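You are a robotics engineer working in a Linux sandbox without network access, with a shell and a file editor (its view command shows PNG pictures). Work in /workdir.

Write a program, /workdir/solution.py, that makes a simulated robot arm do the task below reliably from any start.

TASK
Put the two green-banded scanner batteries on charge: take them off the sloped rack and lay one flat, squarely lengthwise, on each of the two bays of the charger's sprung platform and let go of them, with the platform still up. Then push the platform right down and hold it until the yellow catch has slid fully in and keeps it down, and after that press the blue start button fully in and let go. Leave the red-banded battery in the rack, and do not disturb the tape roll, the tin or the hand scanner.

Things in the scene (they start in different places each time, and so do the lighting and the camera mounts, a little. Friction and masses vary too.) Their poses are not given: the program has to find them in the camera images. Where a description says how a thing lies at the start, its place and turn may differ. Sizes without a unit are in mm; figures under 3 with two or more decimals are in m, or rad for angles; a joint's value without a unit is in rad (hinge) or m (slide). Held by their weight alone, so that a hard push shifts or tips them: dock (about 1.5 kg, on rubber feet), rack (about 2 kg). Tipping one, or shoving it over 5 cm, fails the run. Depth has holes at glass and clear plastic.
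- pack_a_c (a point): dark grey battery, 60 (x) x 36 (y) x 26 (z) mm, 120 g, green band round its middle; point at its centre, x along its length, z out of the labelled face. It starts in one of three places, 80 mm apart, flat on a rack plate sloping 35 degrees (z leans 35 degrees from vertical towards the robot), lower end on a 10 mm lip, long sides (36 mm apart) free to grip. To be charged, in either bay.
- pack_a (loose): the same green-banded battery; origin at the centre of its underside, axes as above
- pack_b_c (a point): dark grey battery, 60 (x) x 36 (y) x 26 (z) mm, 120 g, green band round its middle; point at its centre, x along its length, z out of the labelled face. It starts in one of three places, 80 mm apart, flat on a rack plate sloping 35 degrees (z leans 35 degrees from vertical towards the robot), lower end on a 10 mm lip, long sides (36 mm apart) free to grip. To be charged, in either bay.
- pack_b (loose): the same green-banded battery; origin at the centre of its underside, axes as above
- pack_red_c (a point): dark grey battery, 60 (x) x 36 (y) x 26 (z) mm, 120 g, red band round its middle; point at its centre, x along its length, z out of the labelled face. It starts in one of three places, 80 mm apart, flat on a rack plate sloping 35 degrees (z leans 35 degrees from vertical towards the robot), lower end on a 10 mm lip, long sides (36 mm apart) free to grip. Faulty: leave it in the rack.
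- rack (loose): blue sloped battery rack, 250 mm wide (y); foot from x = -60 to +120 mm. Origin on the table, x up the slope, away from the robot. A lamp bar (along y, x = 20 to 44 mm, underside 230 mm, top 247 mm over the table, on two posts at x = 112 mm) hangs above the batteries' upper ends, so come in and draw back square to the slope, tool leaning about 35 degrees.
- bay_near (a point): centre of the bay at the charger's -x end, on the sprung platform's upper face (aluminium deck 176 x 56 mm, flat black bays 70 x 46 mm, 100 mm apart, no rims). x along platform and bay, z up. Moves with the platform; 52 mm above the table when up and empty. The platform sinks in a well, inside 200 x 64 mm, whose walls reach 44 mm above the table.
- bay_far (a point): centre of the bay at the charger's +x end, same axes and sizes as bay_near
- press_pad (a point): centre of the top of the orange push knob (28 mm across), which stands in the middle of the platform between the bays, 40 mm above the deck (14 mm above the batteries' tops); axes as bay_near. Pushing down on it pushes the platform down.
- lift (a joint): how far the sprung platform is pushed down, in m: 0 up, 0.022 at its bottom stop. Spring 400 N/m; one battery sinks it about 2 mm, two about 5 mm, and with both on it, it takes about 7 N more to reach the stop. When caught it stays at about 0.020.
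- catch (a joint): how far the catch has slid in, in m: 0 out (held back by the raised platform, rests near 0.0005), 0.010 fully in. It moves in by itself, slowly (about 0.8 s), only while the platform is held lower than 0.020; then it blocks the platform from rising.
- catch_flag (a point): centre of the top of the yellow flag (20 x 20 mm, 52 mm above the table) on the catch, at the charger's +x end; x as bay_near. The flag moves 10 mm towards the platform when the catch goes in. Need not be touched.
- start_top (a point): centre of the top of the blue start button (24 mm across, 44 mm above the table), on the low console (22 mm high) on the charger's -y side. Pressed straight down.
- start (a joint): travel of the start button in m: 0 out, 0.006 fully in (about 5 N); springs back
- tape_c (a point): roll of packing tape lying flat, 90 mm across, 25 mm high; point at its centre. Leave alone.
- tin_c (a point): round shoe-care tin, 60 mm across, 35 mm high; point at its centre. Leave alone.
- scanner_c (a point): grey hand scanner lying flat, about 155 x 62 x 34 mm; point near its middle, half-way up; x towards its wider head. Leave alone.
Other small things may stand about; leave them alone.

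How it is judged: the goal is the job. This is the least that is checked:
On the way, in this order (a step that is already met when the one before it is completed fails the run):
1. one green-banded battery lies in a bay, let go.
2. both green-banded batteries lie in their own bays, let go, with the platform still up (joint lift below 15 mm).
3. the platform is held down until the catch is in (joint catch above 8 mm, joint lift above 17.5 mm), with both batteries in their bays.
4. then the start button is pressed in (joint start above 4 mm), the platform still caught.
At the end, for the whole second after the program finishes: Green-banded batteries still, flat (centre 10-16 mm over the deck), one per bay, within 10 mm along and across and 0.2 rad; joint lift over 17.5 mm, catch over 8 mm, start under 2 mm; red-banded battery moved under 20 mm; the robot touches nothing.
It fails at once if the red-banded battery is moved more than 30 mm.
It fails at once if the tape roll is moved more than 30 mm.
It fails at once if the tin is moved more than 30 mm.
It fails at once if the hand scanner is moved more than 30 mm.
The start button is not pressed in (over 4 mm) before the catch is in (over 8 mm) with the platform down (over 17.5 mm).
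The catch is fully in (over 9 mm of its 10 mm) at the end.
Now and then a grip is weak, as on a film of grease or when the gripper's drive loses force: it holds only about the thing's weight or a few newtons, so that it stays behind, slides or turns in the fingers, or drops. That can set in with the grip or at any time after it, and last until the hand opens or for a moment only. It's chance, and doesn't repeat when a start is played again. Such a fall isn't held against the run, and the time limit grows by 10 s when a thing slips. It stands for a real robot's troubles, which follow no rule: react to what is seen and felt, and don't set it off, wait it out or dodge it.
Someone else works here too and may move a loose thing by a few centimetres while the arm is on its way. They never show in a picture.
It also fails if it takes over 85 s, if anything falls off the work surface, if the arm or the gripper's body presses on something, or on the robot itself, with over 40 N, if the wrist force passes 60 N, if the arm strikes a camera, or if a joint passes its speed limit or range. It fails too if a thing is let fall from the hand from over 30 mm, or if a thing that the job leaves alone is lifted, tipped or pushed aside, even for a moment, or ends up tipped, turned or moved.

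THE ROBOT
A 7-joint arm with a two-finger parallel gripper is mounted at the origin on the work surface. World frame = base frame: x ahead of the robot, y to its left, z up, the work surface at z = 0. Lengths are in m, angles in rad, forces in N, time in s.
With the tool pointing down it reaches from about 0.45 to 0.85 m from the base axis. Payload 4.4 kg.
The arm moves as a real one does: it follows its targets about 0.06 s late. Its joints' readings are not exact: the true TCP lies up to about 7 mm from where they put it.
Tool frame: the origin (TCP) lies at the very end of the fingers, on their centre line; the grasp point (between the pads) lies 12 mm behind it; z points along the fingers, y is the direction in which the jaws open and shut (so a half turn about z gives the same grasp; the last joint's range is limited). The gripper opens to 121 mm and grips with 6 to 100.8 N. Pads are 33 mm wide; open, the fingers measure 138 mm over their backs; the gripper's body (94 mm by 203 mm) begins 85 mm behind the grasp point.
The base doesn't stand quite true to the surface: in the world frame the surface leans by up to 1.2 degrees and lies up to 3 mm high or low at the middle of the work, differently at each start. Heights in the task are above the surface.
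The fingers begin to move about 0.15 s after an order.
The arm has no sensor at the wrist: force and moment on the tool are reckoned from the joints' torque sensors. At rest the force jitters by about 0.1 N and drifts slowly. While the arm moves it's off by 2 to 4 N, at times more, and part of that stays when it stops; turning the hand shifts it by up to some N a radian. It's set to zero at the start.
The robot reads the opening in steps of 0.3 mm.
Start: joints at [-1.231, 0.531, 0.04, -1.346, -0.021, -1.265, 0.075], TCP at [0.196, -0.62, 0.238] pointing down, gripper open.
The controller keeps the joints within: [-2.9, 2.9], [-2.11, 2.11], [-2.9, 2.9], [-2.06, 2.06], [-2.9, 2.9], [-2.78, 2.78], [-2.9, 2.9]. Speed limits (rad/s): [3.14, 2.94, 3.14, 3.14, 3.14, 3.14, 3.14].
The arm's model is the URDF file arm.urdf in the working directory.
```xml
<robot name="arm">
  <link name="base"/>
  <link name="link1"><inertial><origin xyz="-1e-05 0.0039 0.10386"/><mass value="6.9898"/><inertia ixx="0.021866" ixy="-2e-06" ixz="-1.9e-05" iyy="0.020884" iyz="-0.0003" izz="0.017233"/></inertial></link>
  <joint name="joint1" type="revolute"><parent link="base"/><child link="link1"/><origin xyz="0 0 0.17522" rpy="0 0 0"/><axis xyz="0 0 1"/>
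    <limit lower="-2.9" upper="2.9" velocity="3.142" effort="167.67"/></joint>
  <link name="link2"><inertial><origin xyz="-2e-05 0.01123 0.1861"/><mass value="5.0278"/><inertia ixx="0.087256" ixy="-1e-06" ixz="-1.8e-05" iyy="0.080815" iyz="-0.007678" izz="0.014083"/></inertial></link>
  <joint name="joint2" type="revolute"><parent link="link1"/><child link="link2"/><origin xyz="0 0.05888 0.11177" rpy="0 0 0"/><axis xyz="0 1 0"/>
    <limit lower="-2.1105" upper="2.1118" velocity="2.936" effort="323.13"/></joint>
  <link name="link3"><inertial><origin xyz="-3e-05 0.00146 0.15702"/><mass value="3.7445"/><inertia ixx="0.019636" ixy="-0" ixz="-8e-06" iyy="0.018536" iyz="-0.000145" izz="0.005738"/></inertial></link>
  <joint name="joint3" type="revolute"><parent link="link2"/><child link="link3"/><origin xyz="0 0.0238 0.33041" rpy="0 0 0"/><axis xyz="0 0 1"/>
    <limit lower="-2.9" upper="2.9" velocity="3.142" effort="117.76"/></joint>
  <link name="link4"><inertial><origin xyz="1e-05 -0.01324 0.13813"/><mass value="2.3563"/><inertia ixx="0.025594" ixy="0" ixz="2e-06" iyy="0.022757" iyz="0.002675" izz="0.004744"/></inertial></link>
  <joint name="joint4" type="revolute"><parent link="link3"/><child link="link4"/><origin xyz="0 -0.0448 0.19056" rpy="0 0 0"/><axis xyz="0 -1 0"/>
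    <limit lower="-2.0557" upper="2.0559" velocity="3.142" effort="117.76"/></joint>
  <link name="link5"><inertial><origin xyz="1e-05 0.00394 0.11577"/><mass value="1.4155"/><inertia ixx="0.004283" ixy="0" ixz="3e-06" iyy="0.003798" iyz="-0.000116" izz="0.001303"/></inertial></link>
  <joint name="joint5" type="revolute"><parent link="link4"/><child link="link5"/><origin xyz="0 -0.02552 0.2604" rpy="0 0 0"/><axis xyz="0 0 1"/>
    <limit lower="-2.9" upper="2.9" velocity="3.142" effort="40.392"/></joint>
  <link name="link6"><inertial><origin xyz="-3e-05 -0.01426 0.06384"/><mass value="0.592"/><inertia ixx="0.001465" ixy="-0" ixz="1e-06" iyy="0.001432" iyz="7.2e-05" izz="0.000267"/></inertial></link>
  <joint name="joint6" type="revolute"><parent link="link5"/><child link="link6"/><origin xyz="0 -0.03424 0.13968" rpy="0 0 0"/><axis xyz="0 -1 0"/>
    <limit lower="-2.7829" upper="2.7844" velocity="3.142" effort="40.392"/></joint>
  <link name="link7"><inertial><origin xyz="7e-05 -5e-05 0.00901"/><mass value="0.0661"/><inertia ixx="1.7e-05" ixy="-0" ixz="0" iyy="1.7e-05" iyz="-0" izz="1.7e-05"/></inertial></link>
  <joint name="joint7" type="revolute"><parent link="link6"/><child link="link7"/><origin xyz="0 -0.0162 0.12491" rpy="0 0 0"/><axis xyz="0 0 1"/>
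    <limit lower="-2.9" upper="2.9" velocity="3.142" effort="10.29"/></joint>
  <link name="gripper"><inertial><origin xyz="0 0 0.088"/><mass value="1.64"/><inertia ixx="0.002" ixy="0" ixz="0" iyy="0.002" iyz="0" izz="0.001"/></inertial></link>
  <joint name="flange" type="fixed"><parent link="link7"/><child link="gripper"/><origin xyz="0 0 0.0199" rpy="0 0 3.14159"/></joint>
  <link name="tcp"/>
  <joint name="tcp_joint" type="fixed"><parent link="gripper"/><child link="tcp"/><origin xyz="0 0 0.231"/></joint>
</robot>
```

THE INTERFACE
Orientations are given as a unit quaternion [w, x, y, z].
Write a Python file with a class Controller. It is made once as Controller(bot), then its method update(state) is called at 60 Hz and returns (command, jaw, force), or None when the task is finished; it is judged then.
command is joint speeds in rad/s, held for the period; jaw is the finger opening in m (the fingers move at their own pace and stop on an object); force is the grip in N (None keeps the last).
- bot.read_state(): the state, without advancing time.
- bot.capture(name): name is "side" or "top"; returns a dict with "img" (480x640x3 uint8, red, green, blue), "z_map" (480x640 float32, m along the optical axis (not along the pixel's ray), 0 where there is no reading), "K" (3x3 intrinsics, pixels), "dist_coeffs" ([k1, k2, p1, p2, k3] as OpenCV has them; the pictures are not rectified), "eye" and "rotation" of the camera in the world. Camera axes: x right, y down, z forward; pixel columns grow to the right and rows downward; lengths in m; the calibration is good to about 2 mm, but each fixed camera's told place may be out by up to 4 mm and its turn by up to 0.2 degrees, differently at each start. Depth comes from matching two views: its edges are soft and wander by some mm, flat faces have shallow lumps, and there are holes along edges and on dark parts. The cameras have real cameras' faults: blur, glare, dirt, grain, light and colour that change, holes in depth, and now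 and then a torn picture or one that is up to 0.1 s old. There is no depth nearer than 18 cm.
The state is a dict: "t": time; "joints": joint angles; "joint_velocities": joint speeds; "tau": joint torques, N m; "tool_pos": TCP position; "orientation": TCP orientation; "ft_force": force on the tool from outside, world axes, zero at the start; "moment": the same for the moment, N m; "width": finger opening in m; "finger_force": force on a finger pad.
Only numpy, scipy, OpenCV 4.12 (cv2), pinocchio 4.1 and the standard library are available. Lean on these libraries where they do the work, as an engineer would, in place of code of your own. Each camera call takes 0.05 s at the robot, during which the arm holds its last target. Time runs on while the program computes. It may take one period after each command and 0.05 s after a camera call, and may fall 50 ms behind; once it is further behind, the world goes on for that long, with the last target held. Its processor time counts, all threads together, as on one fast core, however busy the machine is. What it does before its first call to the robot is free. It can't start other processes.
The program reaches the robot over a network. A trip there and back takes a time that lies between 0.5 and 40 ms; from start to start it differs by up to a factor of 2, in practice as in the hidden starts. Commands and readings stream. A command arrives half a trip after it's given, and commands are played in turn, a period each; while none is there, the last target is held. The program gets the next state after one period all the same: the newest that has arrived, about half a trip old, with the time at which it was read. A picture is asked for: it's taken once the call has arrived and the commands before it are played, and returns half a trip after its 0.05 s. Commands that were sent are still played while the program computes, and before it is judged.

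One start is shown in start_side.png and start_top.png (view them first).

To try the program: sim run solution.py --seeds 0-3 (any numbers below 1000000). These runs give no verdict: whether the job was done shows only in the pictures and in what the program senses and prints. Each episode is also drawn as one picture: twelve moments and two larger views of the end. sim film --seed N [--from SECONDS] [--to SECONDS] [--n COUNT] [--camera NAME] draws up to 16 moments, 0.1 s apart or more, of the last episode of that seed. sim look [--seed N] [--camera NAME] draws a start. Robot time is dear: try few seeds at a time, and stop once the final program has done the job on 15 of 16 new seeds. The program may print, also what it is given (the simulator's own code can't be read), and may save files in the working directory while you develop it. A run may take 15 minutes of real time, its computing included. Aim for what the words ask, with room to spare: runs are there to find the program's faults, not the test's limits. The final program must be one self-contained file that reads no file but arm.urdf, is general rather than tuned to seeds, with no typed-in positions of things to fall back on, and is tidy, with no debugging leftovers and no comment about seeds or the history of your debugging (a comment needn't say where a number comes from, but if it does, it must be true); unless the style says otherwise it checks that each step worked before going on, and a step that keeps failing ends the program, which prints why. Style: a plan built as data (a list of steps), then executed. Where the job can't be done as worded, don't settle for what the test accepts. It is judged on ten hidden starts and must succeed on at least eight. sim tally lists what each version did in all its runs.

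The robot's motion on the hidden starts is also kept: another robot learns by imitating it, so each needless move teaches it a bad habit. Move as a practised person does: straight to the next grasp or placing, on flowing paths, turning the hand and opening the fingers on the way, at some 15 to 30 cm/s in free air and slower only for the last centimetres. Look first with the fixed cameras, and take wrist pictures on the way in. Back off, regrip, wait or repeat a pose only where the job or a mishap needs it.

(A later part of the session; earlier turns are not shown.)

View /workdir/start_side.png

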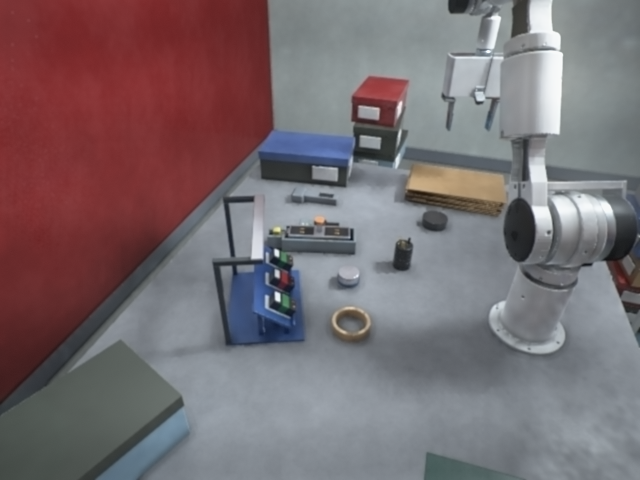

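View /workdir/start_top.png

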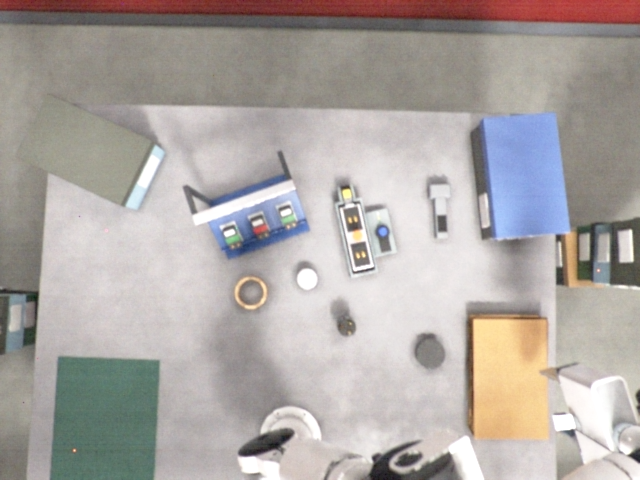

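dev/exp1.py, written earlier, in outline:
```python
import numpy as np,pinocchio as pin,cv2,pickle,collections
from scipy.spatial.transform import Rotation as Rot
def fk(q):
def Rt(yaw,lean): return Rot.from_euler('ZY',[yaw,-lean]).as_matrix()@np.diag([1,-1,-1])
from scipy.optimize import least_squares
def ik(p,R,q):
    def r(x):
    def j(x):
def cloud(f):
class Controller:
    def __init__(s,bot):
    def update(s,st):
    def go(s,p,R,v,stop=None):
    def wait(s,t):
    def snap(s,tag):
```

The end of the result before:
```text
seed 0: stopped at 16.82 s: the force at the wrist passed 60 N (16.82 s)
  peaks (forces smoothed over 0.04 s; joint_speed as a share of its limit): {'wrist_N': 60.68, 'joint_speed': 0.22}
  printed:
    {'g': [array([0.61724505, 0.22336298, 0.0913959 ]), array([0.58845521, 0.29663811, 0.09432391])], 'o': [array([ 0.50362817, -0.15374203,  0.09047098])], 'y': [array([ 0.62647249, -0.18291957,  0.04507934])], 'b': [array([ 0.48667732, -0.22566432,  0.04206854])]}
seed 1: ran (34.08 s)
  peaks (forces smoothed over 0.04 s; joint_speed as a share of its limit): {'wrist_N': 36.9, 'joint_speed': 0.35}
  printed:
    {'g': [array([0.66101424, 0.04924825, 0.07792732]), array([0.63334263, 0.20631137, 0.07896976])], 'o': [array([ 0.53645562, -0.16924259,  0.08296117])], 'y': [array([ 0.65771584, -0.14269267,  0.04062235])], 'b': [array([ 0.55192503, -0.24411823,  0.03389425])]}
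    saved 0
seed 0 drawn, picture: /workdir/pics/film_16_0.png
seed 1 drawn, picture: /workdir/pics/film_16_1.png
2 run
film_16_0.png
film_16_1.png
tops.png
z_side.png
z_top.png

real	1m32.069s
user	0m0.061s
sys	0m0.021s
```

View /workdir/pics/film_16_0.png

View /workdir/pics/film_16_1.png

```bash
cd /workdir; cat > dev/v2.py <<'E'
from common import *
import sys
np.set_printoptions(precision=1,suppress=True,linewidth=200)
log,pics=pickle.load(open(sys.argv[1],'rb'))
def crop(f,p,r=60,s=3):
    R=Rot.from_quat(f['rotation'],scalar_first=True).as_matrix();c=(p-f['eye'])@R;u,v=(f['K']@(c/c[2]))[:2]
    return cv2.resize(cv2.getRectSubPix(f['img'][...,::-1].copy(),(2*r,2*r),(u,v)),None,fx=s,fy=s,interpolation=cv2.INTER_CUBIC)
T=[];S=[]
for tag,st,a,b in pics:
    for L,f in((T,a),(S,b)):
        im=crop(f,st['tool_pos']+[0,0,.04]);cv2.putText(im,tag,(5,20),0,.7,(0,255,255),2);L.append(im)
for nm,L in(('T',T),('S',S)):
    L=L+[L[0]*0]*(-len(L)%5);cv2.imwrite(f'pics/v{nm}.png',np.vstack([np.hstack(L[i:i+5]) for i in range(0,len(L),5)]))
import exp1
for l in log[::6]:
    print(f"{l['t']:.2f} {l['tag']:8s}",l['tool_pos']*1e3,(exp1.fk(l['qc'])[0]-l['tool_pos'])*1e3,l['ft_force'],round(l['width']*1e3,1),round(l['finger_force'],1))
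E
python3 dev/v2.py data/e0.pkl
```

View /workdir/pics/vT.png

View /workdir/pics/vS.png

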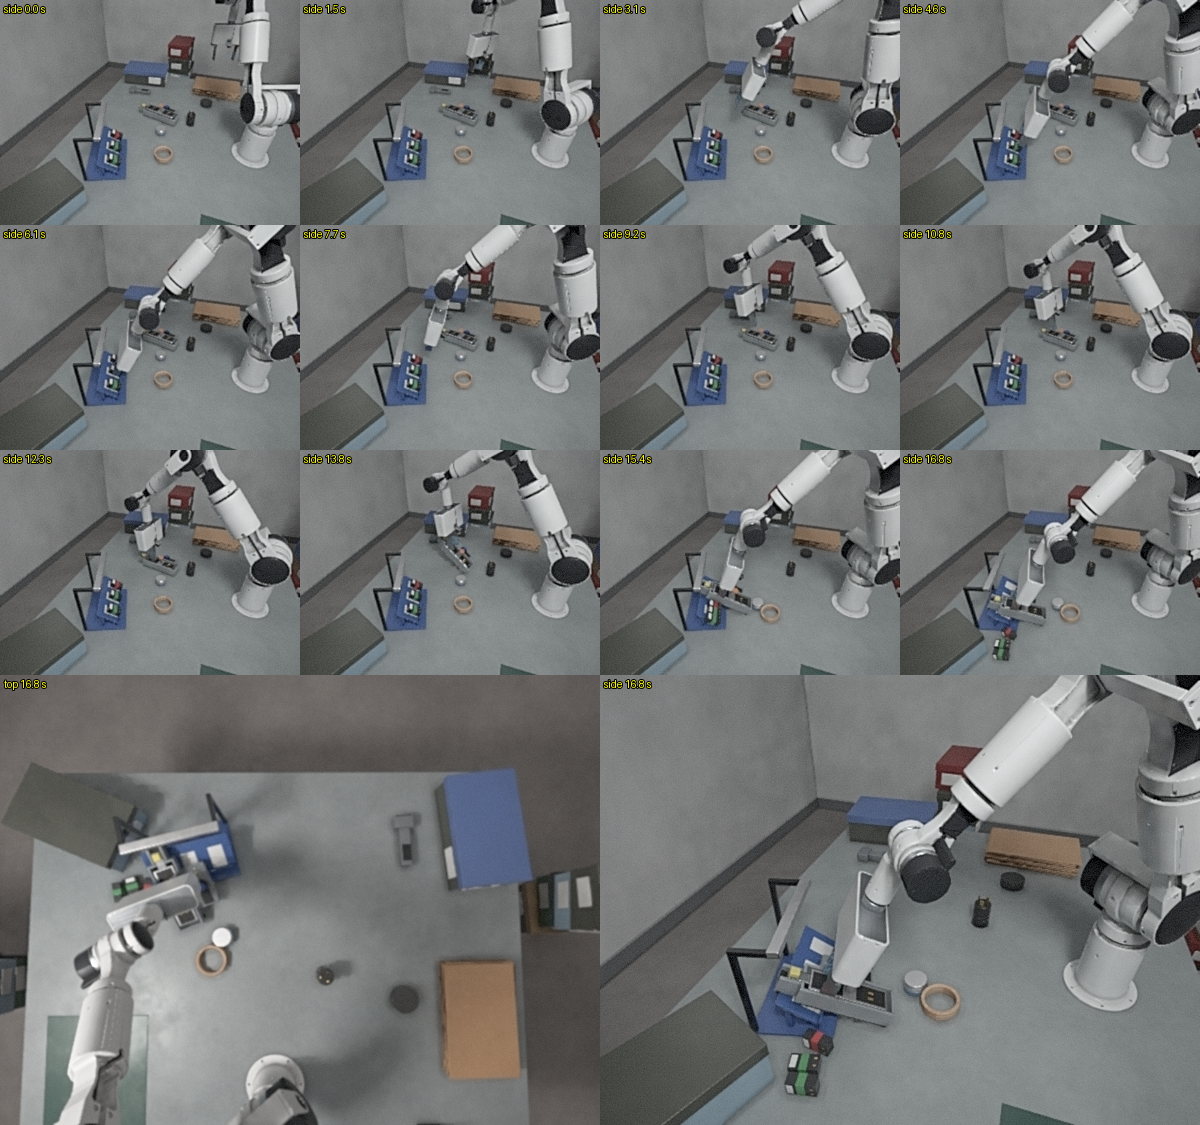

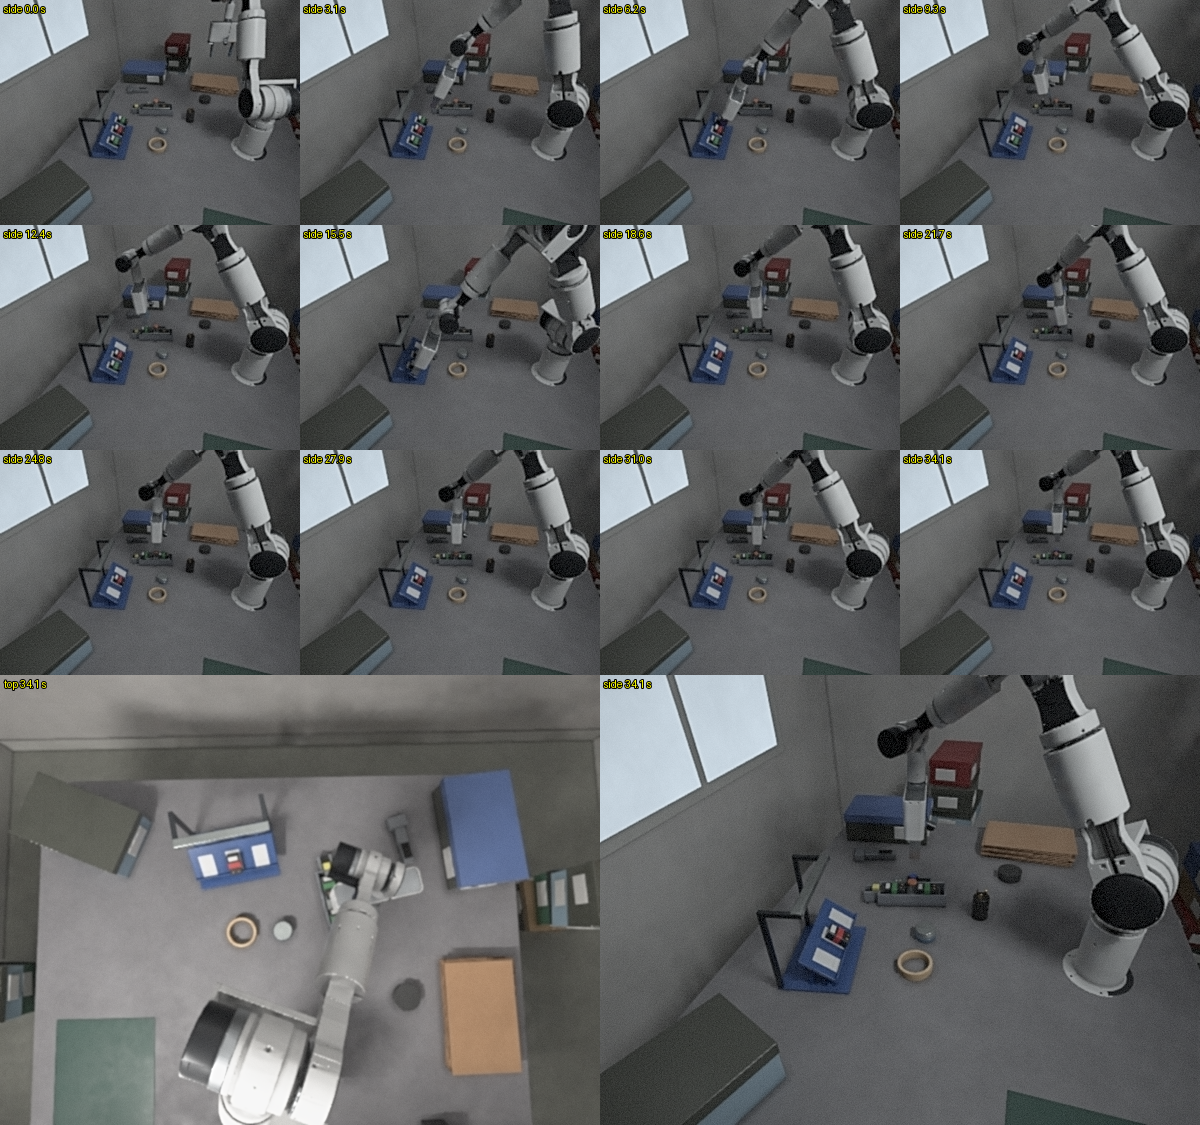

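```text
0.00 start    [ 195.6 -619.5  237.8] [ 0.  0. -0.] [0. 0. 0.] 121.2 0.0
0.23 start    [ 195.6 -619.5  237.8] [ 1.7  0.5 -0.3] [-0.1 -0.  -0. ] 121.2 0.0
0.33 start    [ 197.1 -619.3  237.3] [11.1  3.7 -1.6] [-0.3  0.9  1. ] 118.5 0.0
0.42 start    [ 208.7 -615.9  235.1] [22.   8.1 -2.9] [-2.7  1.4  1. ] 104.7 0.0
0.53 start    [ 234.  -607.   231.4] [23.7  9.9 -3.3] [-0.1 -0.1  0.3] 88.4 0.0
0.62 start    [ 263.8 -594.7  227.8] [20.9  9.9 -3.5] [0.7 0.6 1.8] 73.8 0.0
0.72 start    [ 291.5 -581.8  224.1] [19.5 10.6 -3.6] [ 0.1  0.6 -0.1] 70.5 0.0
0.82 start    [ 317.8 -567.8  220.5] [19.  11.5 -3.4] [ 0.6  1.7 -0. ] 70.0 0.0
0.93 start    [ 343.4 -552.5  217.1] [18.4 12.4 -3.3] [-0.2  1.7 -0.5] 70.0 0.0
1.02 start    [ 368.3 -535.9  213.9] [17.8 13.3 -3.1] [0.2 1.1 1.2] 70.0 0.0
1.12 start    [ 392.3 -518.1  210.9] [17.1 14.2 -2.9] [2.2 1.8 0.4] 70.0 0.0
1.23 start    [ 415.4 -499.2  208.1] [16.4 15.1 -2.8] [-0.4  1.4  1.2] 70.0 0.0
1.32 start    [ 437.6 -479.   205.5] [15.6 15.9 -2.7] [1.3 0.6 0.6] 70.0 0.0
1.43 start    [ 458.7 -457.8  203.1] [14.7 16.6 -2.6] [0.8 2.8 0.3] 70.0 0.0
1.52 start    [ 478.7 -435.6  200.8] [13.9 17.4 -2.4] [1.4 2.2 0.5] 70.0 0.0
1.62 start    [ 497.5 -412.4  198.7] [12.9 18.  -2.3] [0.5 1.  1.1] 70.0 0.0
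1.73 start    [ 515.1 -388.4  196.8] [12.  18.6 -2.2] [1.2 2.3 0.7] 70.0 0.0
1.82 start    [ 531.5 -363.6  195.1] [11.  19.1 -2.1] [0.1 2.  1. ] 70.0 0.0
1.93 start    [ 546.5 -338.   193.4] [10.  19.6 -2. ] [1.7 3.9 1.5] 70.0 0.0
2.02 start    [ 560.1 -311.8  191.9] [ 8.9 20.  -1.9] [2.3 2.5 0.8] 70.0 0.0
2.12 start    [ 572.4 -285.1  190.6] [ 7.8 20.4 -1.8] [-0.4  2.2  0.7] 70.0 0.0
2.23 start    [ 583.2 -257.9  189.3] [ 6.8 20.6 -1.7] [1.5 4.3 1.2] 70.0 0.0
2.33 start    [ 592.6 -230.3  188.2] [ 5.7 20.8 -1.7] [0.2 2.6 0.3] 70.0 0.0
2.42 start    [ 600.5 -202.4  187.1] [ 4.6 21.  -1.6] [-0.1  2.7  1.3] 70.0 0.0
2.52 start    [ 606.9 -174.3  186.2] [ 3.5 21.  -1.5] [0.2 3.  0.8] 70.0 0.0
2.62 start    [ 611.9 -146.2  185.3] [ 2.7 20.4 -2.5] [-0.3  4.1  1.8] 70.0 0.0
2.73 start    [ 616.3 -118.8  183.6] [ 3.  18.2 -6.4] [-1.6  2.4  0.3] 70.0 0.0
2.83 start    [621.6 -93.1 178.5] [  3.   15.2 -11.2] [-0.2  3.6  2.2] 70.0 0.0
2.92 start    [626.9 -71.  168.4] [  2.4  15.2 -12.3] [-0.   3.2  0.9] 70.0 0.0
3.02 start    [631.1 -49.2 156.1] [  1.9  15.4 -11. ] [1.6 3.7 2.5] 70.0 0.0
3.12 start    [634.4 -26.7 144.7] [  1.3  15.  -10.1] [1.  3.9 0.6] 70.0 0.0
3.23 start    [636.8  -4.2 134.3] [ 0.6 14.7 -9.5] [0.7 4.3 1.1] 70.0 0.0
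3.33 start    [638.3  17.9 124.6] [-0.  12.5 -8.1] [0.1 4.3 1.1] 70.0 0.0
3.42 start    [638.4  37.5 116.3] [-0.   4.7 -4.4] [-0.   6.3 -0.1] 70.0 0.0
3.52 start    [637.9  49.  111.6] [ 0.5 -3.8 -0.9] [ 2.4  6.7 -0.4] 70.0 0.0
3.62 start    [638.2  50.3 111.1] [ 0.2 -5.1 -0.4] [1.7 4.1 0.2] 70.0 0.0
3.73 start    [638.4  47.9 111.3] [ 0.  -2.7 -0.6] [ 0.5  5.7 -0.7] 70.0 0.0
3.95 pre      [638.5  44.7 111.3] [-0.1  0.6 -0.6] [-0.   6.1  1.1] 70.0 0.0
4.05 pre      [638.7  44.4 111.5] [ 0.2  1.  -1.3] [-0.9  6.2  0.5] 70.0 0.0
4.15 pre      [639.9  44.1 111.4] [ 1.2  1.6 -4.1] [-0.9  5.9  0.8] 70.0 0.0
4.25 pre      [642.8  44.2 108.5] [ 2.3  2.2 -6.6] [-1.5  4.3  1.8] 70.0 0.0
4.35 pre      [647.   45.3 102.1] [ 2.7  1.9 -6.5] [-2.4  5.2  0.4] 70.0 0.0
4.45 pre      [651.2  46.6  94.6] [ 2.9  1.4 -5.4] [-0.3  2.6  1. ] 70.0 0.0
4.55 pre      [655.5  47.8  87.9] [ 3.   0.9 -5.1] [-0.1  5.7  1.3] 70.0 0.0
4.65 pre      [660.   48.9  81.6] [ 2.9  0.7 -5.3] [-0.9  3.6  2. ] 70.0 0.0
4.75 pre      [664.3  49.8  75.3] [ 2.3  0.5 -5.1] [0.2 4.7 2.6] 70.0 0.0
4.85 pre      [667.8  50.5  69.3] [ 1.1  0.2 -2.7] [0.7 2.9 3.1] 70.0 0.0
4.95 pre      [669.4  50.8  65.9] [ 0.1 -0.1 -0.2] [0.1 3.1 0.7] 70.0 0.0
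5.05 pre      [669.8  50.8  65.6] [-0.3 -0.1  0.1] [-0.3  3.4  1.7] 70.0 0.0
5.15 close    [670.   50.9  66. ] [-0.5 -0.1 -0.4] [0.1 4.2 2.5] 70.0 0.0
5.25 close    [670.1  50.9  66.4] [-0.6 -0.1 -0.7] [-0.   4.9  2.4] 69.8 0.0
5.35 close    [670.1  50.9  66.5] [-0.6 -0.1 -0.8] [0.  4.9 2.4] 58.5 0.0
5.45 close    [670.1  50.8  66.5] [-0.6 -0.1 -0.8] [-0.4  4.   2.4] 42.7 0.0
5.55 close    [670.2  50.8  66.5] [-0.7 -0.1 -0.9] [-0.2  4.8  2.5] 35.9 39.8
5.65 close    [670.2  50.8  66.5] [-0.7 -0.1 -0.9] [-0.2  4.8  2.3] 35.9 39.8
5.75 close    [670.2  50.8  66.5] [-0.7 -0.1 -0.9] [-0.2  4.8  2.4] 35.9 39.8
5.85 close    [670.2  50.8  66.5] [-0.7 -0.1 -0.9] [-0.2  4.7  2.4] 35.9 39.8
6.08 grip     [670.1  50.8  66.5] [-0.8 -0.1 -0.6] [-0.3  4.7  2.5] 35.9 39.8
6.17 grip     [670.3  50.9  66.9] [-2.4 -0.5  1.5] [-1.   4.4  0.5] 35.9 39.8
6.28 grip     [668.7  50.6  69.8] [-5.  -1.3  5.6] [-0.   4.5 -2.6] 35.9 39.8
6.38 grip     [663.3  49.3  77.2] [-5.7 -1.4  7.9] [ 0.   3.6 -2.3] 35.9 39.8
6.47 grip     [657.1  47.6  88.3] [-6.1 -0.9  6.7] [ 3.1  3.8 -2.5] 35.9 39.8
6.58 grip     [650.7  46.1  99.1] [-6.5 -0.6  5.5] [ 1.7  5.1 -1.7] 35.9 39.8
6.67 grip     [643.7  44.9 108.5] [-6.4 -0.5  5.4] [ 0.3  4.4 -0.5] 35.9 39.8
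6.78 grip     [636.5  43.8 117.3] [-4.9 -3.   3.6] [ 0.7  4.9 -0.4] 35.9 39.8
6.88 grip     [630.1  40.4 123.4] [ -0.5 -11.3  -1.9] [-0.6  6.  -0.2] 35.9 39.8
6.97 grip     [628.2  28.  124.1] [  1.7 -18.8  -6.8] [-0.   7.9  1. ] 35.9 39.8
7.08 grip     [629.4   6.3 120.1] [ -0.3 -20.2  -6.4] [-0.7  6.  -1.3] 35.9 39.8
7.17 grip     [628.4 -17.9 115.2] [ -2.  -20.1  -3.4] [ 0.4  5.1 -0.4] 35.9 39.8
7.28 grip     [625.2 -42.5 113. ] [ -3.4 -20.4  -1.2] [ 2.1  6.1 -0.5] 35.9 39.8
7.38 grip     [620.3 -67.5 113.4] [ -5.  -20.7   0.3] [ 2.4  4.7 -0.4] 35.9 39.8
7.47 grip     [613.5 -92.8 115.7] [ -6.6 -20.9   1.8] [ 1.6  5.5 -1.4] 35.9 39.8
7.58 grip     [ 604.9 -118.2  119.9] [ -7.4 -19.3   2.1] [ 1.6  5.3 -0.4] 35.9 39.8
7.67 grip     [ 596.2 -141.7  123.8] [ -5.5 -11.3  -3.2] [1.9 4.  0.3] 35.9 39.8
7.78 grip     [ 590.9 -155.6  120.4] [-2.4 -2.1 -9.6] [2.1 3.6 1.2] 35.9 39.8
7.88 grip     [ 588.5 -159.1  109.7] [-0.2  1.2 -7.8] [ 2.7  3.5 -1.4] 35.9 39.8
7.97 grip     [ 587.8 -158.1  101. ] [ 0.4  0.2 -1.9] [ 3.3  3.8 -0.9] 35.9 39.8
8.07 grip     [ 588.1 -157.2   99.3] [ 0.1 -0.7 -0.3] [2.1 5.  1. ] 35.9 39.8
8.18 grip     [ 588.3 -157.2   99.4] [-0.  -0.8 -0.4] [2.2 4.5 0.8] 35.9 39.8
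8.28 grip     [ 588.3 -157.2   99.5] [-0.1 -0.7 -0.5] [1.6 4.7 0.4] 35.9 39.8
8.38 hover    [ 588.4 -157.3   99.6] [-0.2 -0.6 -0.6] [1.4 4.4 0.6] 35.9 39.8
8.60 hover    [ 588.8 -157.4   99.7] [-0.6 -0.5 -0.8] [0.9 5.  0.1] 35.9 39.8
8.70 hover    [ 588.9 -157.5   99.8] [-0.7 -0.4 -1. ] [0.7 4.8 0.1] 35.9 39.8
8.80 hover    [ 589.1 -157.6   99.7] [-0.8 -0.4 -2.1] [0.6 5.4 0.3] 35.9 39.8
8.90 hover    [ 589.7 -157.9   98.8] [-1.3  0.  -3.6] [-0.   4.7  1. ] 35.9 39.8
9.00 hover    [ 590.  -158.3   96.1] [-1.5  0.3 -3.9] [ 1.   5.2 -0.8] 35.9 39.8
9.10 hover    [ 589.5 -158.5   92.5] [-0.8  0.6 -3.3] [ 1.8  3.3 -0.6] 35.9 39.8
9.20 hover    [ 589.2 -158.8   89.2] [-0.5  0.9 -3. ] [2.1 4.5 0.9] 35.9 39.8
9.30 hover    [ 589.2 -159.1   86.1] [-0.3  1.1 -2.9] [ 1.1  6.4 -0.8] 35.9 39.8
9.40 hover    [ 589.3 -158.9   83.2] [-0.4  1.  -3. ] [ 0.6  5.1 -1.1] 35.9 39.8
9.50 hover    [ 589.4 -158.6   80.2] [-0.5  0.6 -2.9] [2.4 3.6 0.1] 35.9 39.8
9.60 hover    [ 589.5 -158.4   77.2] [-0.5  0.4 -2.9] [1.8 5.5 0.1] 35.9 39.8
9.70 hover    [ 589.6 -158.2   74.2] [-0.5  0.2 -2.9] [2.3 5.5 0.6] 35.9 39.8
9.80 hover    [ 589.6 -158.2   71.2] [-0.6  0.2 -2.9] [-0.7  4.   0.4] 35.9 39.8
9.90 hover    [ 589.6 -158.1   68.2] [-0.6  0.1 -2.9] [-0.3  5.2 -1.2] 35.9 39.8
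10.00 hover    [ 589.6 -158.1   65.2] [-0.6  0.1 -2.9] [ 1.2  4.1 -1.6] 35.9 39.8
10.10 hover    [ 589.6 -158.1   62.2] [-0.6  0.1 -2.9] [ 1.9  4.1 -0.1] 35.9 39.8
10.20 hover    [ 589.6 -158.1   59.3] [-0.6  0.2 -2.9] [ 3.5  4.6 -0.7] 35.9 39.8
10.30 hover    [ 589.5 -158.2   56.4] [-0.6  0.2 -3. ] [2. 5. 1.] 35.9 39.8
10.40 hover    [ 589.5 -158.2   53.6] [-0.7  0.2 -3.2] [1.6 4.5 3.5] 35.9 39.8
10.50 hover    [ 589.5 -158.2   50.7] [-0.7  0.2 -2.2] [2.6 6.9 5.4] 35.9 39.8
10.60 hover    [ 589.5 -158.2   48.9] [-0.6  0.2 -0.4] [2.5 5.8 3.1] 35.9 39.8
10.70 hover    [ 589.5 -158.2   48.8] [-0.7  0.2 -0.4] [2.5 5.5 3.2] 35.9 39.8
10.93 down     [ 589.4 -158.2   48.8] [-0.6  0.2 -0.4] [2.6 5.4 3.2] 35.9 39.8
11.03 down     [ 589.5 -158.2   48.8] [-0.7  0.2 -0.4] [2.7 5.5 3.2] 35.9 39.8
11.12 down     [ 589.3 -158.    48.7] [-0.5  0.1 -0.3] [ 2.6  4.9 -0.8] 40.4 0.0
11.22 down     [ 589.1 -157.8   48.6] [-0.2 -0.2 -0.2] [1.7 5.2 1.2] 55.0 0.7
11.32 down     [ 589.1 -157.8   48.6] [-0.3 -0.2 -0.1] [2.1 4.1 0.1] 67.5 0.2
11.43 down     [ 589.1 -157.8   48.6] [-0.3 -0.2 -0.2] [2.2 3.9 0.1] 69.8 0.2
11.53 down     [ 589.1 -157.8   48.7] [-0.3 -0.2 -0.3] [2.5 3.8 0.2] 70.0 0.1
11.62 down     [ 589.2 -157.8   48.8] [-0.3 -0.2  1. ] [ 2.3  3.7 -0.4] 70.0 0.1
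11.72 down     [ 588.6 -157.8   50.3] [ 0.7 -0.4  6.2] [ 2.3  4.2 -2.7] 70.0 0.0
11.82 down     [ 588.4 -157.9   57.8] [ 1.3 -0.4 11.2] [ 0.6  3.8 -2.2] 70.0 0.0
11.93 down     [ 589.7 -158.3   71.9] [ 0.3 -0.1 11.7] [ 2.1  3.8 -1.8] 70.0 0.0
12.03 down     [ 590.7 -158.7   87.9] [-0.8  0.3 10.3] [ 1.9  4.1 -0.8] 70.0 0.0
12.12 down     [ 590.6 -158.7  103. ] [-1.2  0.6  9.9] [ 1.7  4.8 -1.9] 70.0 0.0
12.22 down     [ 590.2 -158.3  117.2] [0.1 3.9 7.5] [-0.6  5.5  0.3] 70.0 0.0
12.32 down     [ 591.8 -154.2  127.8] [ 3.6 14.2 -0. ] [ 1.2  0.6 -0.3] 70.0 0.0
12.43 down     [ 598.1 -138.8  129.7] [ 5.6 22.8 -6.2] [0.8 2.1 2.8] 70.0 0.0
12.53 down     [ 606.4 -112.7  124.3] [ 5.2 23.2 -6.4] [1.6 3.7 0. ] 70.0 0.0
12.62 down     [613.9 -84.1 118.1] [ 4.4 21.2 -5.2] [ 1.6  4.8 -1.3] 70.0 0.0
12.72 down     [620.2 -56.8 113.2] [ 3.3 20.3 -4.4] [0.9 3.4 1. ] 70.0 0.0
12.82 down     [625.2 -30.2 109.2] [ 2.3 20.  -3.8] [2.2 3.2 0.8] 70.0 0.0
12.93 down     [628.9  -3.9 106.1] [ 1.3 19.7 -3.2] [0.7 4.3 0.4] 70.0 0.0
13.03 down     [631.3  22.  103.7] [ 0.3 19.3 -2.5] [0.8 4.5 0.8] 70.0 0.0
13.12 down     [632.5  47.6 102.1] [-0.6 18.9 -1.9] [1.2 2.6 0.3] 70.0 0.0
13.22 down     [632.4  72.7 101.4] [-1.5 18.4 -1.2] [ 2.1  4.4 -0.4] 70.0 0.0
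13.32 down     [631.3  97.2 101.4] [-2.4 17.9 -0.5] [ 2.4  3.6 -0.4] 70.0 0.0
13.43 down     [628.9 121.1 102.3] [-3.2 17.3  0.1] [ 2.2  4.  -0.1] 70.0 0.0
13.53 down     [625.5 144.4 104.1] [-4.  16.7  0.8] [ 2.1  3.1 -0.5] 70.0 0.0
13.62 down     [621.1 166.9 106.6] [-4.5 15.3  1.3] [ 1.1  3.6 -0.8] 70.0 0.0
13.72 down     [615.7 187.5 109.7] [-3.2  9.2  0.9] [-0.6  5.2 -0.9] 70.0 0.0
13.82 down     [611.3 201.3 112.2] [-0.4  0.6 -0.5] [-0.   6.2 -0. ] 70.0 0.0
13.93 down     [610.3 205.2 113.1] [ 0.4 -2.9 -1.3] [-1.1  4.6 -1.1] 70.0 0.0
14.03 down     [611.  204.2 113.3] [-0.3 -1.9 -1.5] [-0.2  4.3  0.2] 70.0 0.0
14.12 down     [611.5 202.9 113.1] [-0.7 -0.6 -1.3] [-0.4  4.8  1. ] 70.0 0.0
14.35 pre      [611.6 202.1 112.6] [-0.7  0.3 -1.1] [-0.3  4.9  1.2] 70.0 0.0
14.45 pre      [611.9 201.8 112.3] [ 0.6  0.9 -2.7] [-1.1  5.5  0.6] 70.0 0.0
14.55 pre      [613.2 201.1 109.9] [ 2.7  2.2 -4.9] [-0.8  4.8  1.4] 70.0 0.0
14.65 pre      [617.2 202.4 104.8] [ 3.3  1.7 -5.9] [-0.7  4.5  2.4] 70.0 0.0
14.75 pre      [621.7 204.   97.9] [ 3.2  1.  -5.3] [-0.3  3.9  1. ] 70.0 0.0
14.85 pre      [626.2 205.   91.1] [ 3.2  0.8 -5. ] [-0.4  5.6  1.4] 70.0 0.0
14.95 pre      [630.7 205.8  84.8] [ 3.   0.7 -5.2] [-0.6  4.   1.9] 70.0 0.0
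15.05 pre      [635.2 206.6  78.5] [ 2.7  0.5 -5.3] [-1.6  4.7  1.2] 70.0 0.0
15.15 pre      [639.1 207.4  72.2] [ 1.6  0.3 -3.7] [-1.1  3.3  1.7] 70.0 0.0
15.25 pre      [641.5 207.7  67.7] [ 0.3  0.1 -0.9] [ 0.6  4.7 -0.9] 70.0 0.0
15.35 pre      [642.2 207.7  66.6] [-0.3  0.1  0.1] [-0.2  4.3  0.4] 70.0 0.0
15.45 close    [642.3 207.8  66.9] [-0.5  0.  -0.2] [0.2 4.2 0.8] 70.0 0.0
15.55 close    [642.4 207.8  67.2] [-0.6 -0.  -0.5] [-0.1  4.1  0.2] 70.0 0.0
15.65 close    [642.5 207.9  67.4] [-0.6 -0.  -0.7] [-0.5  3.6 -0.2] 63.3 0.0
15.75 close    [642.5 207.9  67.4] [-0.6 -0.1 -0.7] [-0.7  3.8 -0. ] 48.2 0.0
15.85 close    [642.4 207.9  67.4] [-0.6 -0.1 -0.7] [-1.6  4.4  0.5] 35.9 40.0
15.95 close    [642.4 207.8  67.4] [-0.6 -0.  -0.7] [-1.5  3.7 -0.1] 35.9 40.0
16.05 close    [642.4 207.9  67.4] [-0.6 -0.1 -0.7] [-1.5  3.7 -0.1] 35.9 40.0
16.15 close    [642.4 207.9  67.4] [-0.6 -0.1 -0.7] [-0.9  3.2 -0.8] 35.9 40.0
16.38 grip     [642.4 208.1  67.4] [-0.6 -0.3 -0.7] [-0.7  3.4 -0.5] 35.9 40.0
16.48 grip     [642.3 208.3  67.5] [-1.4 -0.6  0.7] [-1.5  3.3 -1.4] 35.9 40.0
16.57 grip     [641.8 209.   69.4] [-4.2 -1.6  4.4] [ 0.2  4.6 -1.1] 35.9 40.0
16.68 grip     [637.4 208.1  75.2] [-5.5 -1.5  7.8] [-0.7  3.5 -1. ] 35.9 40.0
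16.77 grip     [631.2 206.9  85.6] [-5.9 -1.3  7.3] [ 1.6  3.5 -2.6] 35.9 40.0
16.88 grip     [624.8 206.   96.8] [-6.2 -1.5  5.8] [ 1.   3.7 -2.3] 35.9 40.0
16.98 grip     [617.9 204.9 106.6] [-6.1 -1.8  5.5] [-0.1  3.4 -1. ] 35.9 40.0
17.07 grip     [610.8 203.4 115.6] [-5.4 -3.4  5. ] [ 1.   4.8 -1.4] 35.9 40.0
17.18 grip     [604.6 199.6 123.4] [ -2.5 -11.2   1.2] [ 0.8  6.9 -0.6] 35.9 40.0
17.27 grip     [600.8 187.4 126.5] [  1.2 -21.4  -3. ] [-0.7  7.2  1.2] 35.9 40.0
17.38 grip     [601.1 162.8 124.9] [  1.2 -23.6  -4.4] [-0.3  5.3 -0.3] 35.9 40.0
17.48 grip     [601.7 134.3 121.7] [ -0.4 -22.   -3.8] [ 0.4  5.4 -0.9] 35.9 40.0
17.57 grip     [600.5 106.7 118.8] [ -1.6 -20.9  -2.9] [ 1.5  6.5 -1.5] 35.9 40.0
17.68 grip     [597.8  80.  116.7] [ -2.7 -20.4  -2.5] [ 1.7  6.3 -1.2] 35.9 40.0
17.77 grip     [593.8  53.9 115.3] [ -3.8 -19.9  -2.1] [ 1.   6.7 -0.4] 35.9 40.0
17.88 grip     [588.5  28.2 114.3] [ -4.7 -19.5  -1.7] [ 1.3  5.3 -1.5] 35.9 40.0
17.98 grip     [582.    3.2 113.8] [ -5.7 -19.1  -1.3] [ 0.4  5.8 -0.8] 35.9 40.0
18.07 grip     [574.3 -21.2 113.8] [ -6.6 -18.5  -0.9] [-0.4  6.3 -0.2] 35.9 40.0
18.18 grip     [565.4 -45.  114.3] [ -7.5 -18.   -0.5] [ 2.4  5.2 -1.7] 35.9 40.0
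18.27 grip     [555.5 -68.  115.3] [ -8.3 -17.4  -0.1] [ 2.1  7.4 -1.1] 35.9 40.0
18.38 grip     [544.6 -90.3 116.8] [ -9.  -16.8   0.4] [ 1.6  6.  -1.5] 35.9 40.0
18.48 grip     [ 532.8 -111.8  118.8] [ -9.7 -16.1   0.8] [ 1.8  5.6 -2.1] 35.9 40.0
18.57 grip     [ 520.1 -132.4  121.4] [-10.4 -15.4   1.2] [ 2.8  6.1 -3.3] 35.9 40.0
18.68 grip     [ 506.7 -152.2  124.4] [-10.1 -13.6   0.5] [ 2.5  4.9 -1.7] 35.9 40.0
18.77 grip     [ 494.1 -169.9  126.3] [-6.3 -7.1 -4.8] [ 1.3  5.  -2.3] 35.9 40.0
18.88 grip     [ 486.6 -181.1  122. ] [ -1.6   0.6 -11. ] [1.8 2.4 0.4] 35.9 40.0
18.98 grip     [ 485.  -182.5  110.4] [-0.3  1.9 -8.4] [ 2.5  3.7 -0.3] 35.9 40.0
19.07 grip     [ 484.6 -179.9  100.6] [ 0.1 -0.7 -1.5] [ 1.5  3.8 -2.6] 35.9 40.0
19.18 grip     [ 484.8 -179.4   98.4] [-0.1 -1.2  0.5] [1.4 3.7 0.4] 35.9 40.0
19.27 grip     [ 485.  -179.5   98.8] [-0.3 -1.1  0.2] [ 2.2  3.8 -0.8] 35.9 40.0
19.38 grip     [ 485.1 -179.5   99.1] [-0.4 -1.  -0.1] [ 2.7  4.3 -1.2] 35.9 40.0
19.48 hover    [ 485.1 -179.7   99.2] [-0.5 -0.9 -0.3] [ 2.4  3.6 -1.4] 35.9 40.0
19.70 hover    [ 485.2 -180.3   99.4] [-0.5 -0.3 -0.4] [ 0.8  3.6 -1.2] 35.9 40.0
19.80 hover    [ 485.2 -180.5   99.4] [-0.5 -0.  -0.7] [ 1.1  3.4 -1.8] 35.9 40.0
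19.90 hover    [ 485.4 -180.7   99.4] [-0.6  0.1 -1.8] [ 1.2  3.4 -2. ] 35.9 40.0
20.00 hover    [ 486.2 -181.2   98.8] [-1.4  0.5 -3.6] [ 1.4  4.2 -1.5] 35.9 40.0
20.10 hover    [ 486.3 -181.8   96.3] [-1.3  1.1 -4.1] [ 0.9  4.8 -1.9] 35.9 40.0
20.20 hover    [ 485.8 -181.8   92.7] [-0.6  1.1 -3.5] [1.  4.8 0. ] 35.9 40.0
20.30 hover    [ 485.7 -181.4   89.2] [-0.5  0.7 -3. ] [ 1.4  4.3 -2.2] 35.9 40.0
20.40 hover    [ 485.9 -181.2   86.1] [-0.5  0.4 -2.9] [ 1.9  5.3 -1.6] 35.9 40.0
20.50 hover    [ 486.  -181.1   83.1] [-0.5  0.3 -2.9] [ 1.8  3.6 -0.7] 35.9 40.0
20.60 hover    [ 486.  -181.1   80.1] [-0.5  0.3 -2.9] [1.6 2.9 0.5] 35.9 40.0
20.70 hover    [ 486.1 -181.1   77.1] [-0.5  0.2 -2.9] [1.  3.3 1.4] 35.9 40.0
20.80 hover    [ 486.1 -181.1   74.1] [-0.6  0.2 -2.8] [1.6 3.  0.4] 35.9 40.0
20.90 hover    [ 486.2 -181.1   71.1] [-0.6  0.2 -2.8] [ 1.6  3.7 -2.1] 35.9 40.0
21.00 hover    [ 486.2 -181.1   68.1] [-0.6  0.2 -2.8] [ 2.6  4.8 -0.8] 35.9 40.0
21.10 hover    [ 486.2 -181.1   65.1] [-0.6  0.2 -2.8] [ 2.2  3.1 -1. ] 35.9 40.0
21.20 hover    [ 486.2 -181.1   62.1] [-0.6  0.2 -2.8] [ 3.8  4.2 -2. ] 35.9 40.0
21.30 hover    [ 486.1 -181.1   59.2] [-0.6  0.2 -2.8] [ 1.9  6.  -0.4] 35.9 40.0
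21.40 hover    [ 486.1 -181.1   56.3] [-0.6  0.3 -2.9] [1.2 4.6 2.3] 35.9 40.0
21.50 hover    [ 486.1 -181.1   53.4] [-0.7  0.3 -3. ] [0.7 6.  3.6] 35.9 40.0
21.60 hover    [ 486.  -181.1   50.7] [-0.6  0.3 -0.8] [3.1 4.5 3.5] 35.9 40.0
21.70 hover    [ 486.  -181.1   50.2] [-0.6  0.2 -0.3] [1.7 4.4 3.7] 35.9 40.0
21.80 hover    [ 486.  -181.1   50.2] [-0.6  0.3 -0.3] [1.9 4.5 3.6] 35.9 40.0
22.02 down     [ 486.  -181.1   50.2] [-0.6  0.3 -0.3] [1.8 4.5 3.6] 35.9 40.0
22.12 down     [ 486.  -181.1   50.2] [-0.6  0.3 -0.3] [1.2 4.5 2.9] 36.1 5.8
22.23 down     [ 485.8 -181.    50.2] [-0.4  0.2 -0.2] [1.6 4.  1. ] 47.2 0.0
22.32 down     [ 485.7 -181.    50.2] [-0.4  0.2 -0.2] [1.7 4.1 0.9] 63.0 0.0
22.43 down     [ 485.8 -181.    50.2] [-0.4  0.2 -0.3] [1.6 4.2 0.9] 69.3 0.0
22.52 down     [ 485.8 -181.    50.3] [-0.5  0.2 -0.4] [1.5 4.1 1.3] 69.8 0.0
22.62 down     [ 485.8 -181.    50.4] [-0.5  0.2 -0.1] [1.3 4.3 1.2] 70.0 0.0
22.73 down     [ 485.8 -181.    50.7] [-0.1  0.2  3.1] [2.3 4.6 0.5] 70.0 0.0
22.82 down     [ 484.8 -180.4   54.7] [ 1.4 -0.4  9.1] [ 2.2  4.  -1.8] 70.0 0.0
22.93 down     [ 485.7 -180.4   66. ] [ 0.9 -0.3 12. ] [ 1.5  6.1 -2.3] 70.0 0.0
23.02 down     [ 487.1 -180.7   81.6] [-0.4  0.  11.1] [ 1.2  5.8 -1.4] 70.0 0.0
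23.12 down     [ 487.5 -180.8   97.2] [-1.1  0.1 10.5] [ 2.2  3.1 -2.3] 70.0 0.0
23.23 down     [ 487.  -180.7  112.2] [-0.6  0.3  9.3] [ 3.5  4.2 -2. ] 70.0 0.0
23.32 down     [ 487.9 -180.5  125.3] [3.3 1.4 3.7] [-0.4  4.1 -1.8] 67.3 0.0
23.43 down     [ 493.9 -179.1  131.6] [ 8.5  2.9 -2.9] [1.  4.9 0.2] 53.5 0.0
23.52 down     [ 506.8 -176.1  130.1] [ 9.6  2.9 -4.4] [ 0.8  5.1 -0.8] 37.1 0.0
23.62 down     [ 520.2 -172.8  126.4] [ 8.4  2.1 -4. ] [0.3 3.5 0.2] 20.8 0.0
23.73 down     [ 531.6 -170.7  122.9] [ 3.6  1.2 -6.6] [-0.7  4.1  0.3] 5.0 0.0
23.82 down     [ 537.4 -169.9  117.2] [-0.8  0.6 -9.8] [3.2 3.1 2.2] 0.5 0.0
23.93 down     [ 537.9 -169.7  107.5] [-1.3  0.4 -8.1] [2.  4.7 0.4] 0.5 0.0
24.02 down     [ 536.7 -169.2   98.4] [-0.3 -0.1 -2.8] [ 0.7  4.8 -0.4] 0.5 0.0
24.12 down     [ 536.4 -169.    94.8] [ 0.1 -0.3  0.2] [ 0.9  3.6 -0. ] 0.5 0.0
24.23 down     [ 536.7 -169.2   94.8] [-0.2 -0.   0.2] [0.5 4.4 1.4] 0.5 0.0
24.32 down     [ 536.8 -169.2   95.1] [-0.3  0.  -0.1] [0.2 4.6 1.3] 0.5 0.0
24.43 down     [ 536.9 -169.3   95.4] [-0.4  0.1 -0.4] [-0.   5.   0.8] 0.5 0.0
24.65 knob     [ 537.  -169.4   95.5] [-0.5  0.1 -0.6] [0.5 5.1 0.4] 0.5 0.0
24.75 knob     [ 537.  -169.4   95.5] [-0.5  0.1 -1. ] [0.5 5.3 0.4] 0.5 0.0
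24.85 knob     [ 537.5 -169.5   95.5] [-1.   0.3 -2.6] [0.6 4.2 1.1] 0.5 0.0
24.95 knob     [ 537.8 -169.7   94.1] [-1.2  0.4 -3.6] [ 1.9  5.2 -0.1] 0.5 0.0
25.05 knob     [ 537.6 -169.6   91.3] [-0.8  0.2 -3.2] [1.1 4.2 0.7] 0.5 0.0
25.15 knob     [ 537.4 -169.5   88.3] [-0.6  0.2 -2.7] [1.9 4.8 1.6] 0.5 0.0
25.25 knob     [ 537.4 -169.5   85.6] [-0.5  0.2 -2.6] [0.7 6.5 3.7] 0.5 0.9
25.35 knob     [ 537.4 -169.5   83.2] [-0.4  0.1 -2.7] [0.7 6.1 3.3] 0.5 1.4
25.45 knob     [ 537.3 -169.5   80.7] [-0.4  0.1 -2.7] [0.3 5.6 4.8] 0.5 1.9
25.55 knob     [ 537.3 -169.5   78.2] [-0.3  0.1 -2.7] [0.  5.4 4.5] 0.5 2.4
25.65 knob     [ 537.3 -169.5   75.6] [-0.3  0.1 -2.7] [-0.8  5.9  6. ] 0.5 2.9
25.75 knob     [ 537.2 -169.5   73.2] [-0.2  0.1 -2.7] [0.5 6.2 7.8] 0.5 3.3
25.85 knob     [ 537.2 -169.5   70.7] [-0.2  0.1 -2.7] [-1.1  7.1  7.8] 0.5 3.7
25.95 knob     [ 537.2 -169.5   69.7] [-0.2  0.1 -2.1] [-5.6 11.8 38.7] 0.5 19.0
26.05 knob     [ 537.2 -169.5   69.7] [-0.2  0.1 -2.2] [-5.6 10.7 34.6] 0.5 17.0
26.15 knob     [ 537.2 -169.6   69.7] [-0.2  0.1 -2.2] [-5.8 10.6 34.1] 0.5 16.8
26.25 knob     [ 537.2 -169.5   69.7] [-0.2  0.1 -2.2] [-5.7 10.6 34.1] 0.5 16.8
26.35 knob     [ 537.2 -169.6   69.7] [-0.2  0.1 -2.2] [-5.7 10.6 34.1] 0.5 16.8
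26.45 knob     [ 537.2 -169.6   69.7] [-0.2  0.1 -2.2] [-5.7 10.6 34.1] 0.5 16.8
26.55 knob     [ 537.2 -169.5   69.7] [-0.2  0.1 -2.2] [-5.7 10.5 34.1] 0.5 16.8
26.65 knob     [ 537.2 -169.5   69.7] [-0.2  0.1 -2.2] [-5.7 10.5 34.1] 0.5 16.8
26.75 knob     [ 537.2 -169.5   69.7] [-0.2  0.1 -2.2] [-5.7 10.5 34.1] 0.5 16.8
26.85 knob     [ 537.2 -169.5   69.7] [-0.2  0.1 -2.2] [-5.7 10.5 34.1] 0.5 16.8
26.95 knob     [ 537.2 -169.5   69.7] [-0.2  0.1 -2.2] [-5.7 10.5 34. ] 0.5 16.8
27.05 knob     [ 537.2 -169.6   69.7] [-0.2  0.1 -2.2] [-5.7 10.5 34.1] 0.5 16.8
27.27 held     [ 537.2 -169.6   69.7] [-0.2  0.1 -2.1] [-5.6 10.5 34. ] 0.5 16.8
27.38 held     [ 537.3 -169.6   69.8] [-0.2  0.1 -0.9] [-5.7 10.4 30.4] 0.5 15.2
27.48 held     [ 537.2 -169.5   70.2] [-0.1  0.1  2. ] [-2.2  5.9  8.1] 0.5 4.2
27.57 held     [ 537.2 -169.5   72.4] [-0.1  0.2  4.6] [0.2 5.5 4.1] 0.5 2.2
27.68 held     [ 537.1 -169.4   76.9] [0.  0.1 5. ] [ 1.7  3.7 -0.4] 0.5 0.0
27.77 held     [ 537.3 -169.5   82.5] [-0.2  0.2  4.3] [2.  4.8 0. ] 0.5 0.0
27.88 held     [ 537.5 -169.5   88.1] [-0.5  0.2  3.7] [ 1.8  5.5 -1.9] 0.5 0.0
27.98 held     [ 537.4 -169.5   93.3] [-0.6  0.1  3.4] [ 0.9  4.9 -0.6] 0.5 0.0
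28.07 held     [ 537.4 -169.7   98.3] [-0.  -2.3  2.1] [ 1.8  4.4 -1.1] 0.5 0.0
28.18 held     [ 538.6 -172.8  102.1] [ 1.1 -7.8 -0.7] [ 1.4  6.5 -1.6] 0.5 0.0
28.27 held     [ 541.7 -182.4  103.4] [  1.3 -11.6  -3.2] [0.9 5.2 1.2] 0.5 0.0
28.38 held     [ 544.9 -197.1  101.3] [  1.3 -11.3  -2.9] [ 1.2  4.1 -0.1] 0.5 0.0
28.48 held     [ 547.2 -212.4   98.4] [  1.7 -10.6  -1.8] [1.5 5.4 0.8] 0.5 0.0
28.57 held     [ 549.5 -227.2   96.2] [ 1.3 -8.6 -2.6] [1.2 5.1 0.5] 0.5 0.0
28.68 held     [ 551.3 -239.6   93. ] [ 0.7 -3.2 -5.6] [1.5 4.2 0.1] 0.5 0.0
28.77 held     [ 552.  -245.5   86.4] [ 0.3  1.3 -8.1] [2.4 3.1 1.8] 0.5 0.0
28.88 held     [ 553.1 -245.7   77.2] [-0.8  1.4 -8.6] [1.8 5.7 0.6] 0.5 0.0
28.98 held     [ 552.9 -244.6   67.1] [-0.7  0.4 -7.9] [2.2 4.3 2.2] 0.5 0.0
29.07 held     [ 552.7 -243.9   57.7] [-0.7 -0.3 -5.2] [1.7 5.  1. ] 0.5 0.0
29.18 held     [ 552.4 -243.4   51.5] [-0.4 -0.8 -1.4] [ 2.   5.  -0.6] 0.5 0.0
29.27 held     [ 552.4 -243.5   49.9] [-0.4 -0.6  0. ] [1.  4.5 1. ] 0.5 0.0
29.38 held     [ 552.5 -243.7   50. ] [-0.5 -0.4 -0.1] [0.4 4.6 1.2] 0.5 0.0
29.48 held     [ 552.5 -243.9   50.2] [-0.5 -0.2 -0.3] [0.7 4.9 1. ] 0.5 0.0
29.57 held     [ 552.5 -244.1   50.4] [-0.5 -0.  -0.5] [1.2 5.  1.4] 0.5 0.0
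29.80 button   [ 552.4 -244.2   50.5] [-0.5  0.1 -0.6] [0.9 4.6 1. ] 0.5 0.0
29.90 button   [ 552.5 -244.3   50.5] [-0.5  0.2 -1.1] [1.2 4.8 0.6] 0.5 0.0
30.00 button   [ 552.9 -244.5   50.4] [-0.9  0.3 -2.2] [0.6 4.8 1.1] 0.5 0.0
30.10 button   [ 553.2 -244.7   49.6] [-1.2  0.6 -2.8] [-0.3  4.5  1.8] 0.5 0.0
30.20 button   [ 552.9 -244.8   47.7] [-0.8  0.7 -2.5] [1.2 5.8 0. ] 0.5 0.0
30.30 button   [ 552.6 -244.7   45.8] [-0.6  0.6 -2.1] [0.7 5.7 0. ] 0.5 0.0
30.40 button   [ 552.6 -244.6   44.1] [-0.5  0.4 -1.9] [2.  6.5 1. ] 0.5 0.0
30.50 button   [ 552.6 -244.6   42.7] [-0.5  0.4 -1.9] [2.5 7.3 3.1] 0.5 1.0
30.60 button   [ 552.6 -244.6   41.3] [-0.5  0.4 -2. ] [1.4 6.3 3.5] 0.5 1.5
30.70 button   [ 552.6 -244.6   39.8] [-0.5  0.4 -2. ] [0.4 6.3 4.4] 0.5 1.9
30.80 button   [ 552.6 -244.6   38.3] [-0.4  0.4 -2. ] [0.7 5.6 6. ] 0.5 2.3
30.90 button   [ 552.6 -244.7   37.4] [-0.4  0.4 -1.6] [-1.1  7.9 23.5] 0.5 11.3
31.00 button   [ 552.6 -244.7   37.4] [-0.4  0.4 -1.6] [-1.1  8.  23.6] 0.5 11.2
31.10 button   [ 552.6 -244.7   37.4] [-0.4  0.4 -1.6] [-1.1  7.9 23.5] 0.5 11.2
31.20 button   [ 552.6 -244.7   37.4] [-0.4  0.4 -1.6] [-1.2  8.  23.6] 0.5 11.2
31.43 pressed  [ 552.6 -244.7   37.4] [-0.4  0.4 -1.5] [-1.2  7.9 23.6] 0.5 11.2
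31.52 pressed  [ 552.6 -244.7   37.5] [-0.3  0.4  0.3] [-1.5  7.9 21.6] 0.5 10.4
31.62 pressed  [ 552.5 -244.6   38.5] [0.1 0.2 5.3] [0.6 4.7 4.7] 0.5 2.2
31.73 pressed  [ 552.6 -244.5   44.1] [0.4 0.1 8.9] [ 0.9  3.7 -0.5] 0.5 0.5
31.82 pressed  [ 552.8 -244.2   54.1] [ 0.5 -0.3  8.9] [1.  4.7 0.2] 0.5 0.0
31.93 pressed  [ 553.7 -244.6   65.3] [-0.3  0.1  7.6] [ 2.1  4.7 -1.8] 0.5 0.0
32.02 pressed  [ 554.  -244.7   75.8] [-0.7  0.2  7.1] [ 1.8  4.  -0.7] 0.5 0.0
32.12 pressed  [ 553.8 -244.7   85.8] [-0.8  0.3  7.1] [ 0.9  4.4 -2. ] 0.5 0.0
32.23 pressed  [ 553.5 -244.6   95.8] [-0.9  0.3  6.9] [ 1.2  3.5 -0.6] 0.5 0.0
32.33 pressed  [ 553.1 -244.5  105.5] [-0.9  0.4  4.8] [ 0.5  4.7 -1.6] 0.5 0.0
32.42 pressed  [ 553.  -244.6  112.8] [-1.   0.4  0.7] [1.1 5.8 1.5] 0.5 0.0
32.52 pressed  [ 552.8 -244.5  115.2] [-0.9  0.4 -1.3] [-0.1  4.7  0.1] 0.5 0.0
32.62 pressed  [ 552.6 -244.4  115.1] [-0.7  0.3 -1.2] [ 0.   4.2 -0.3] 0.5 0.0
```

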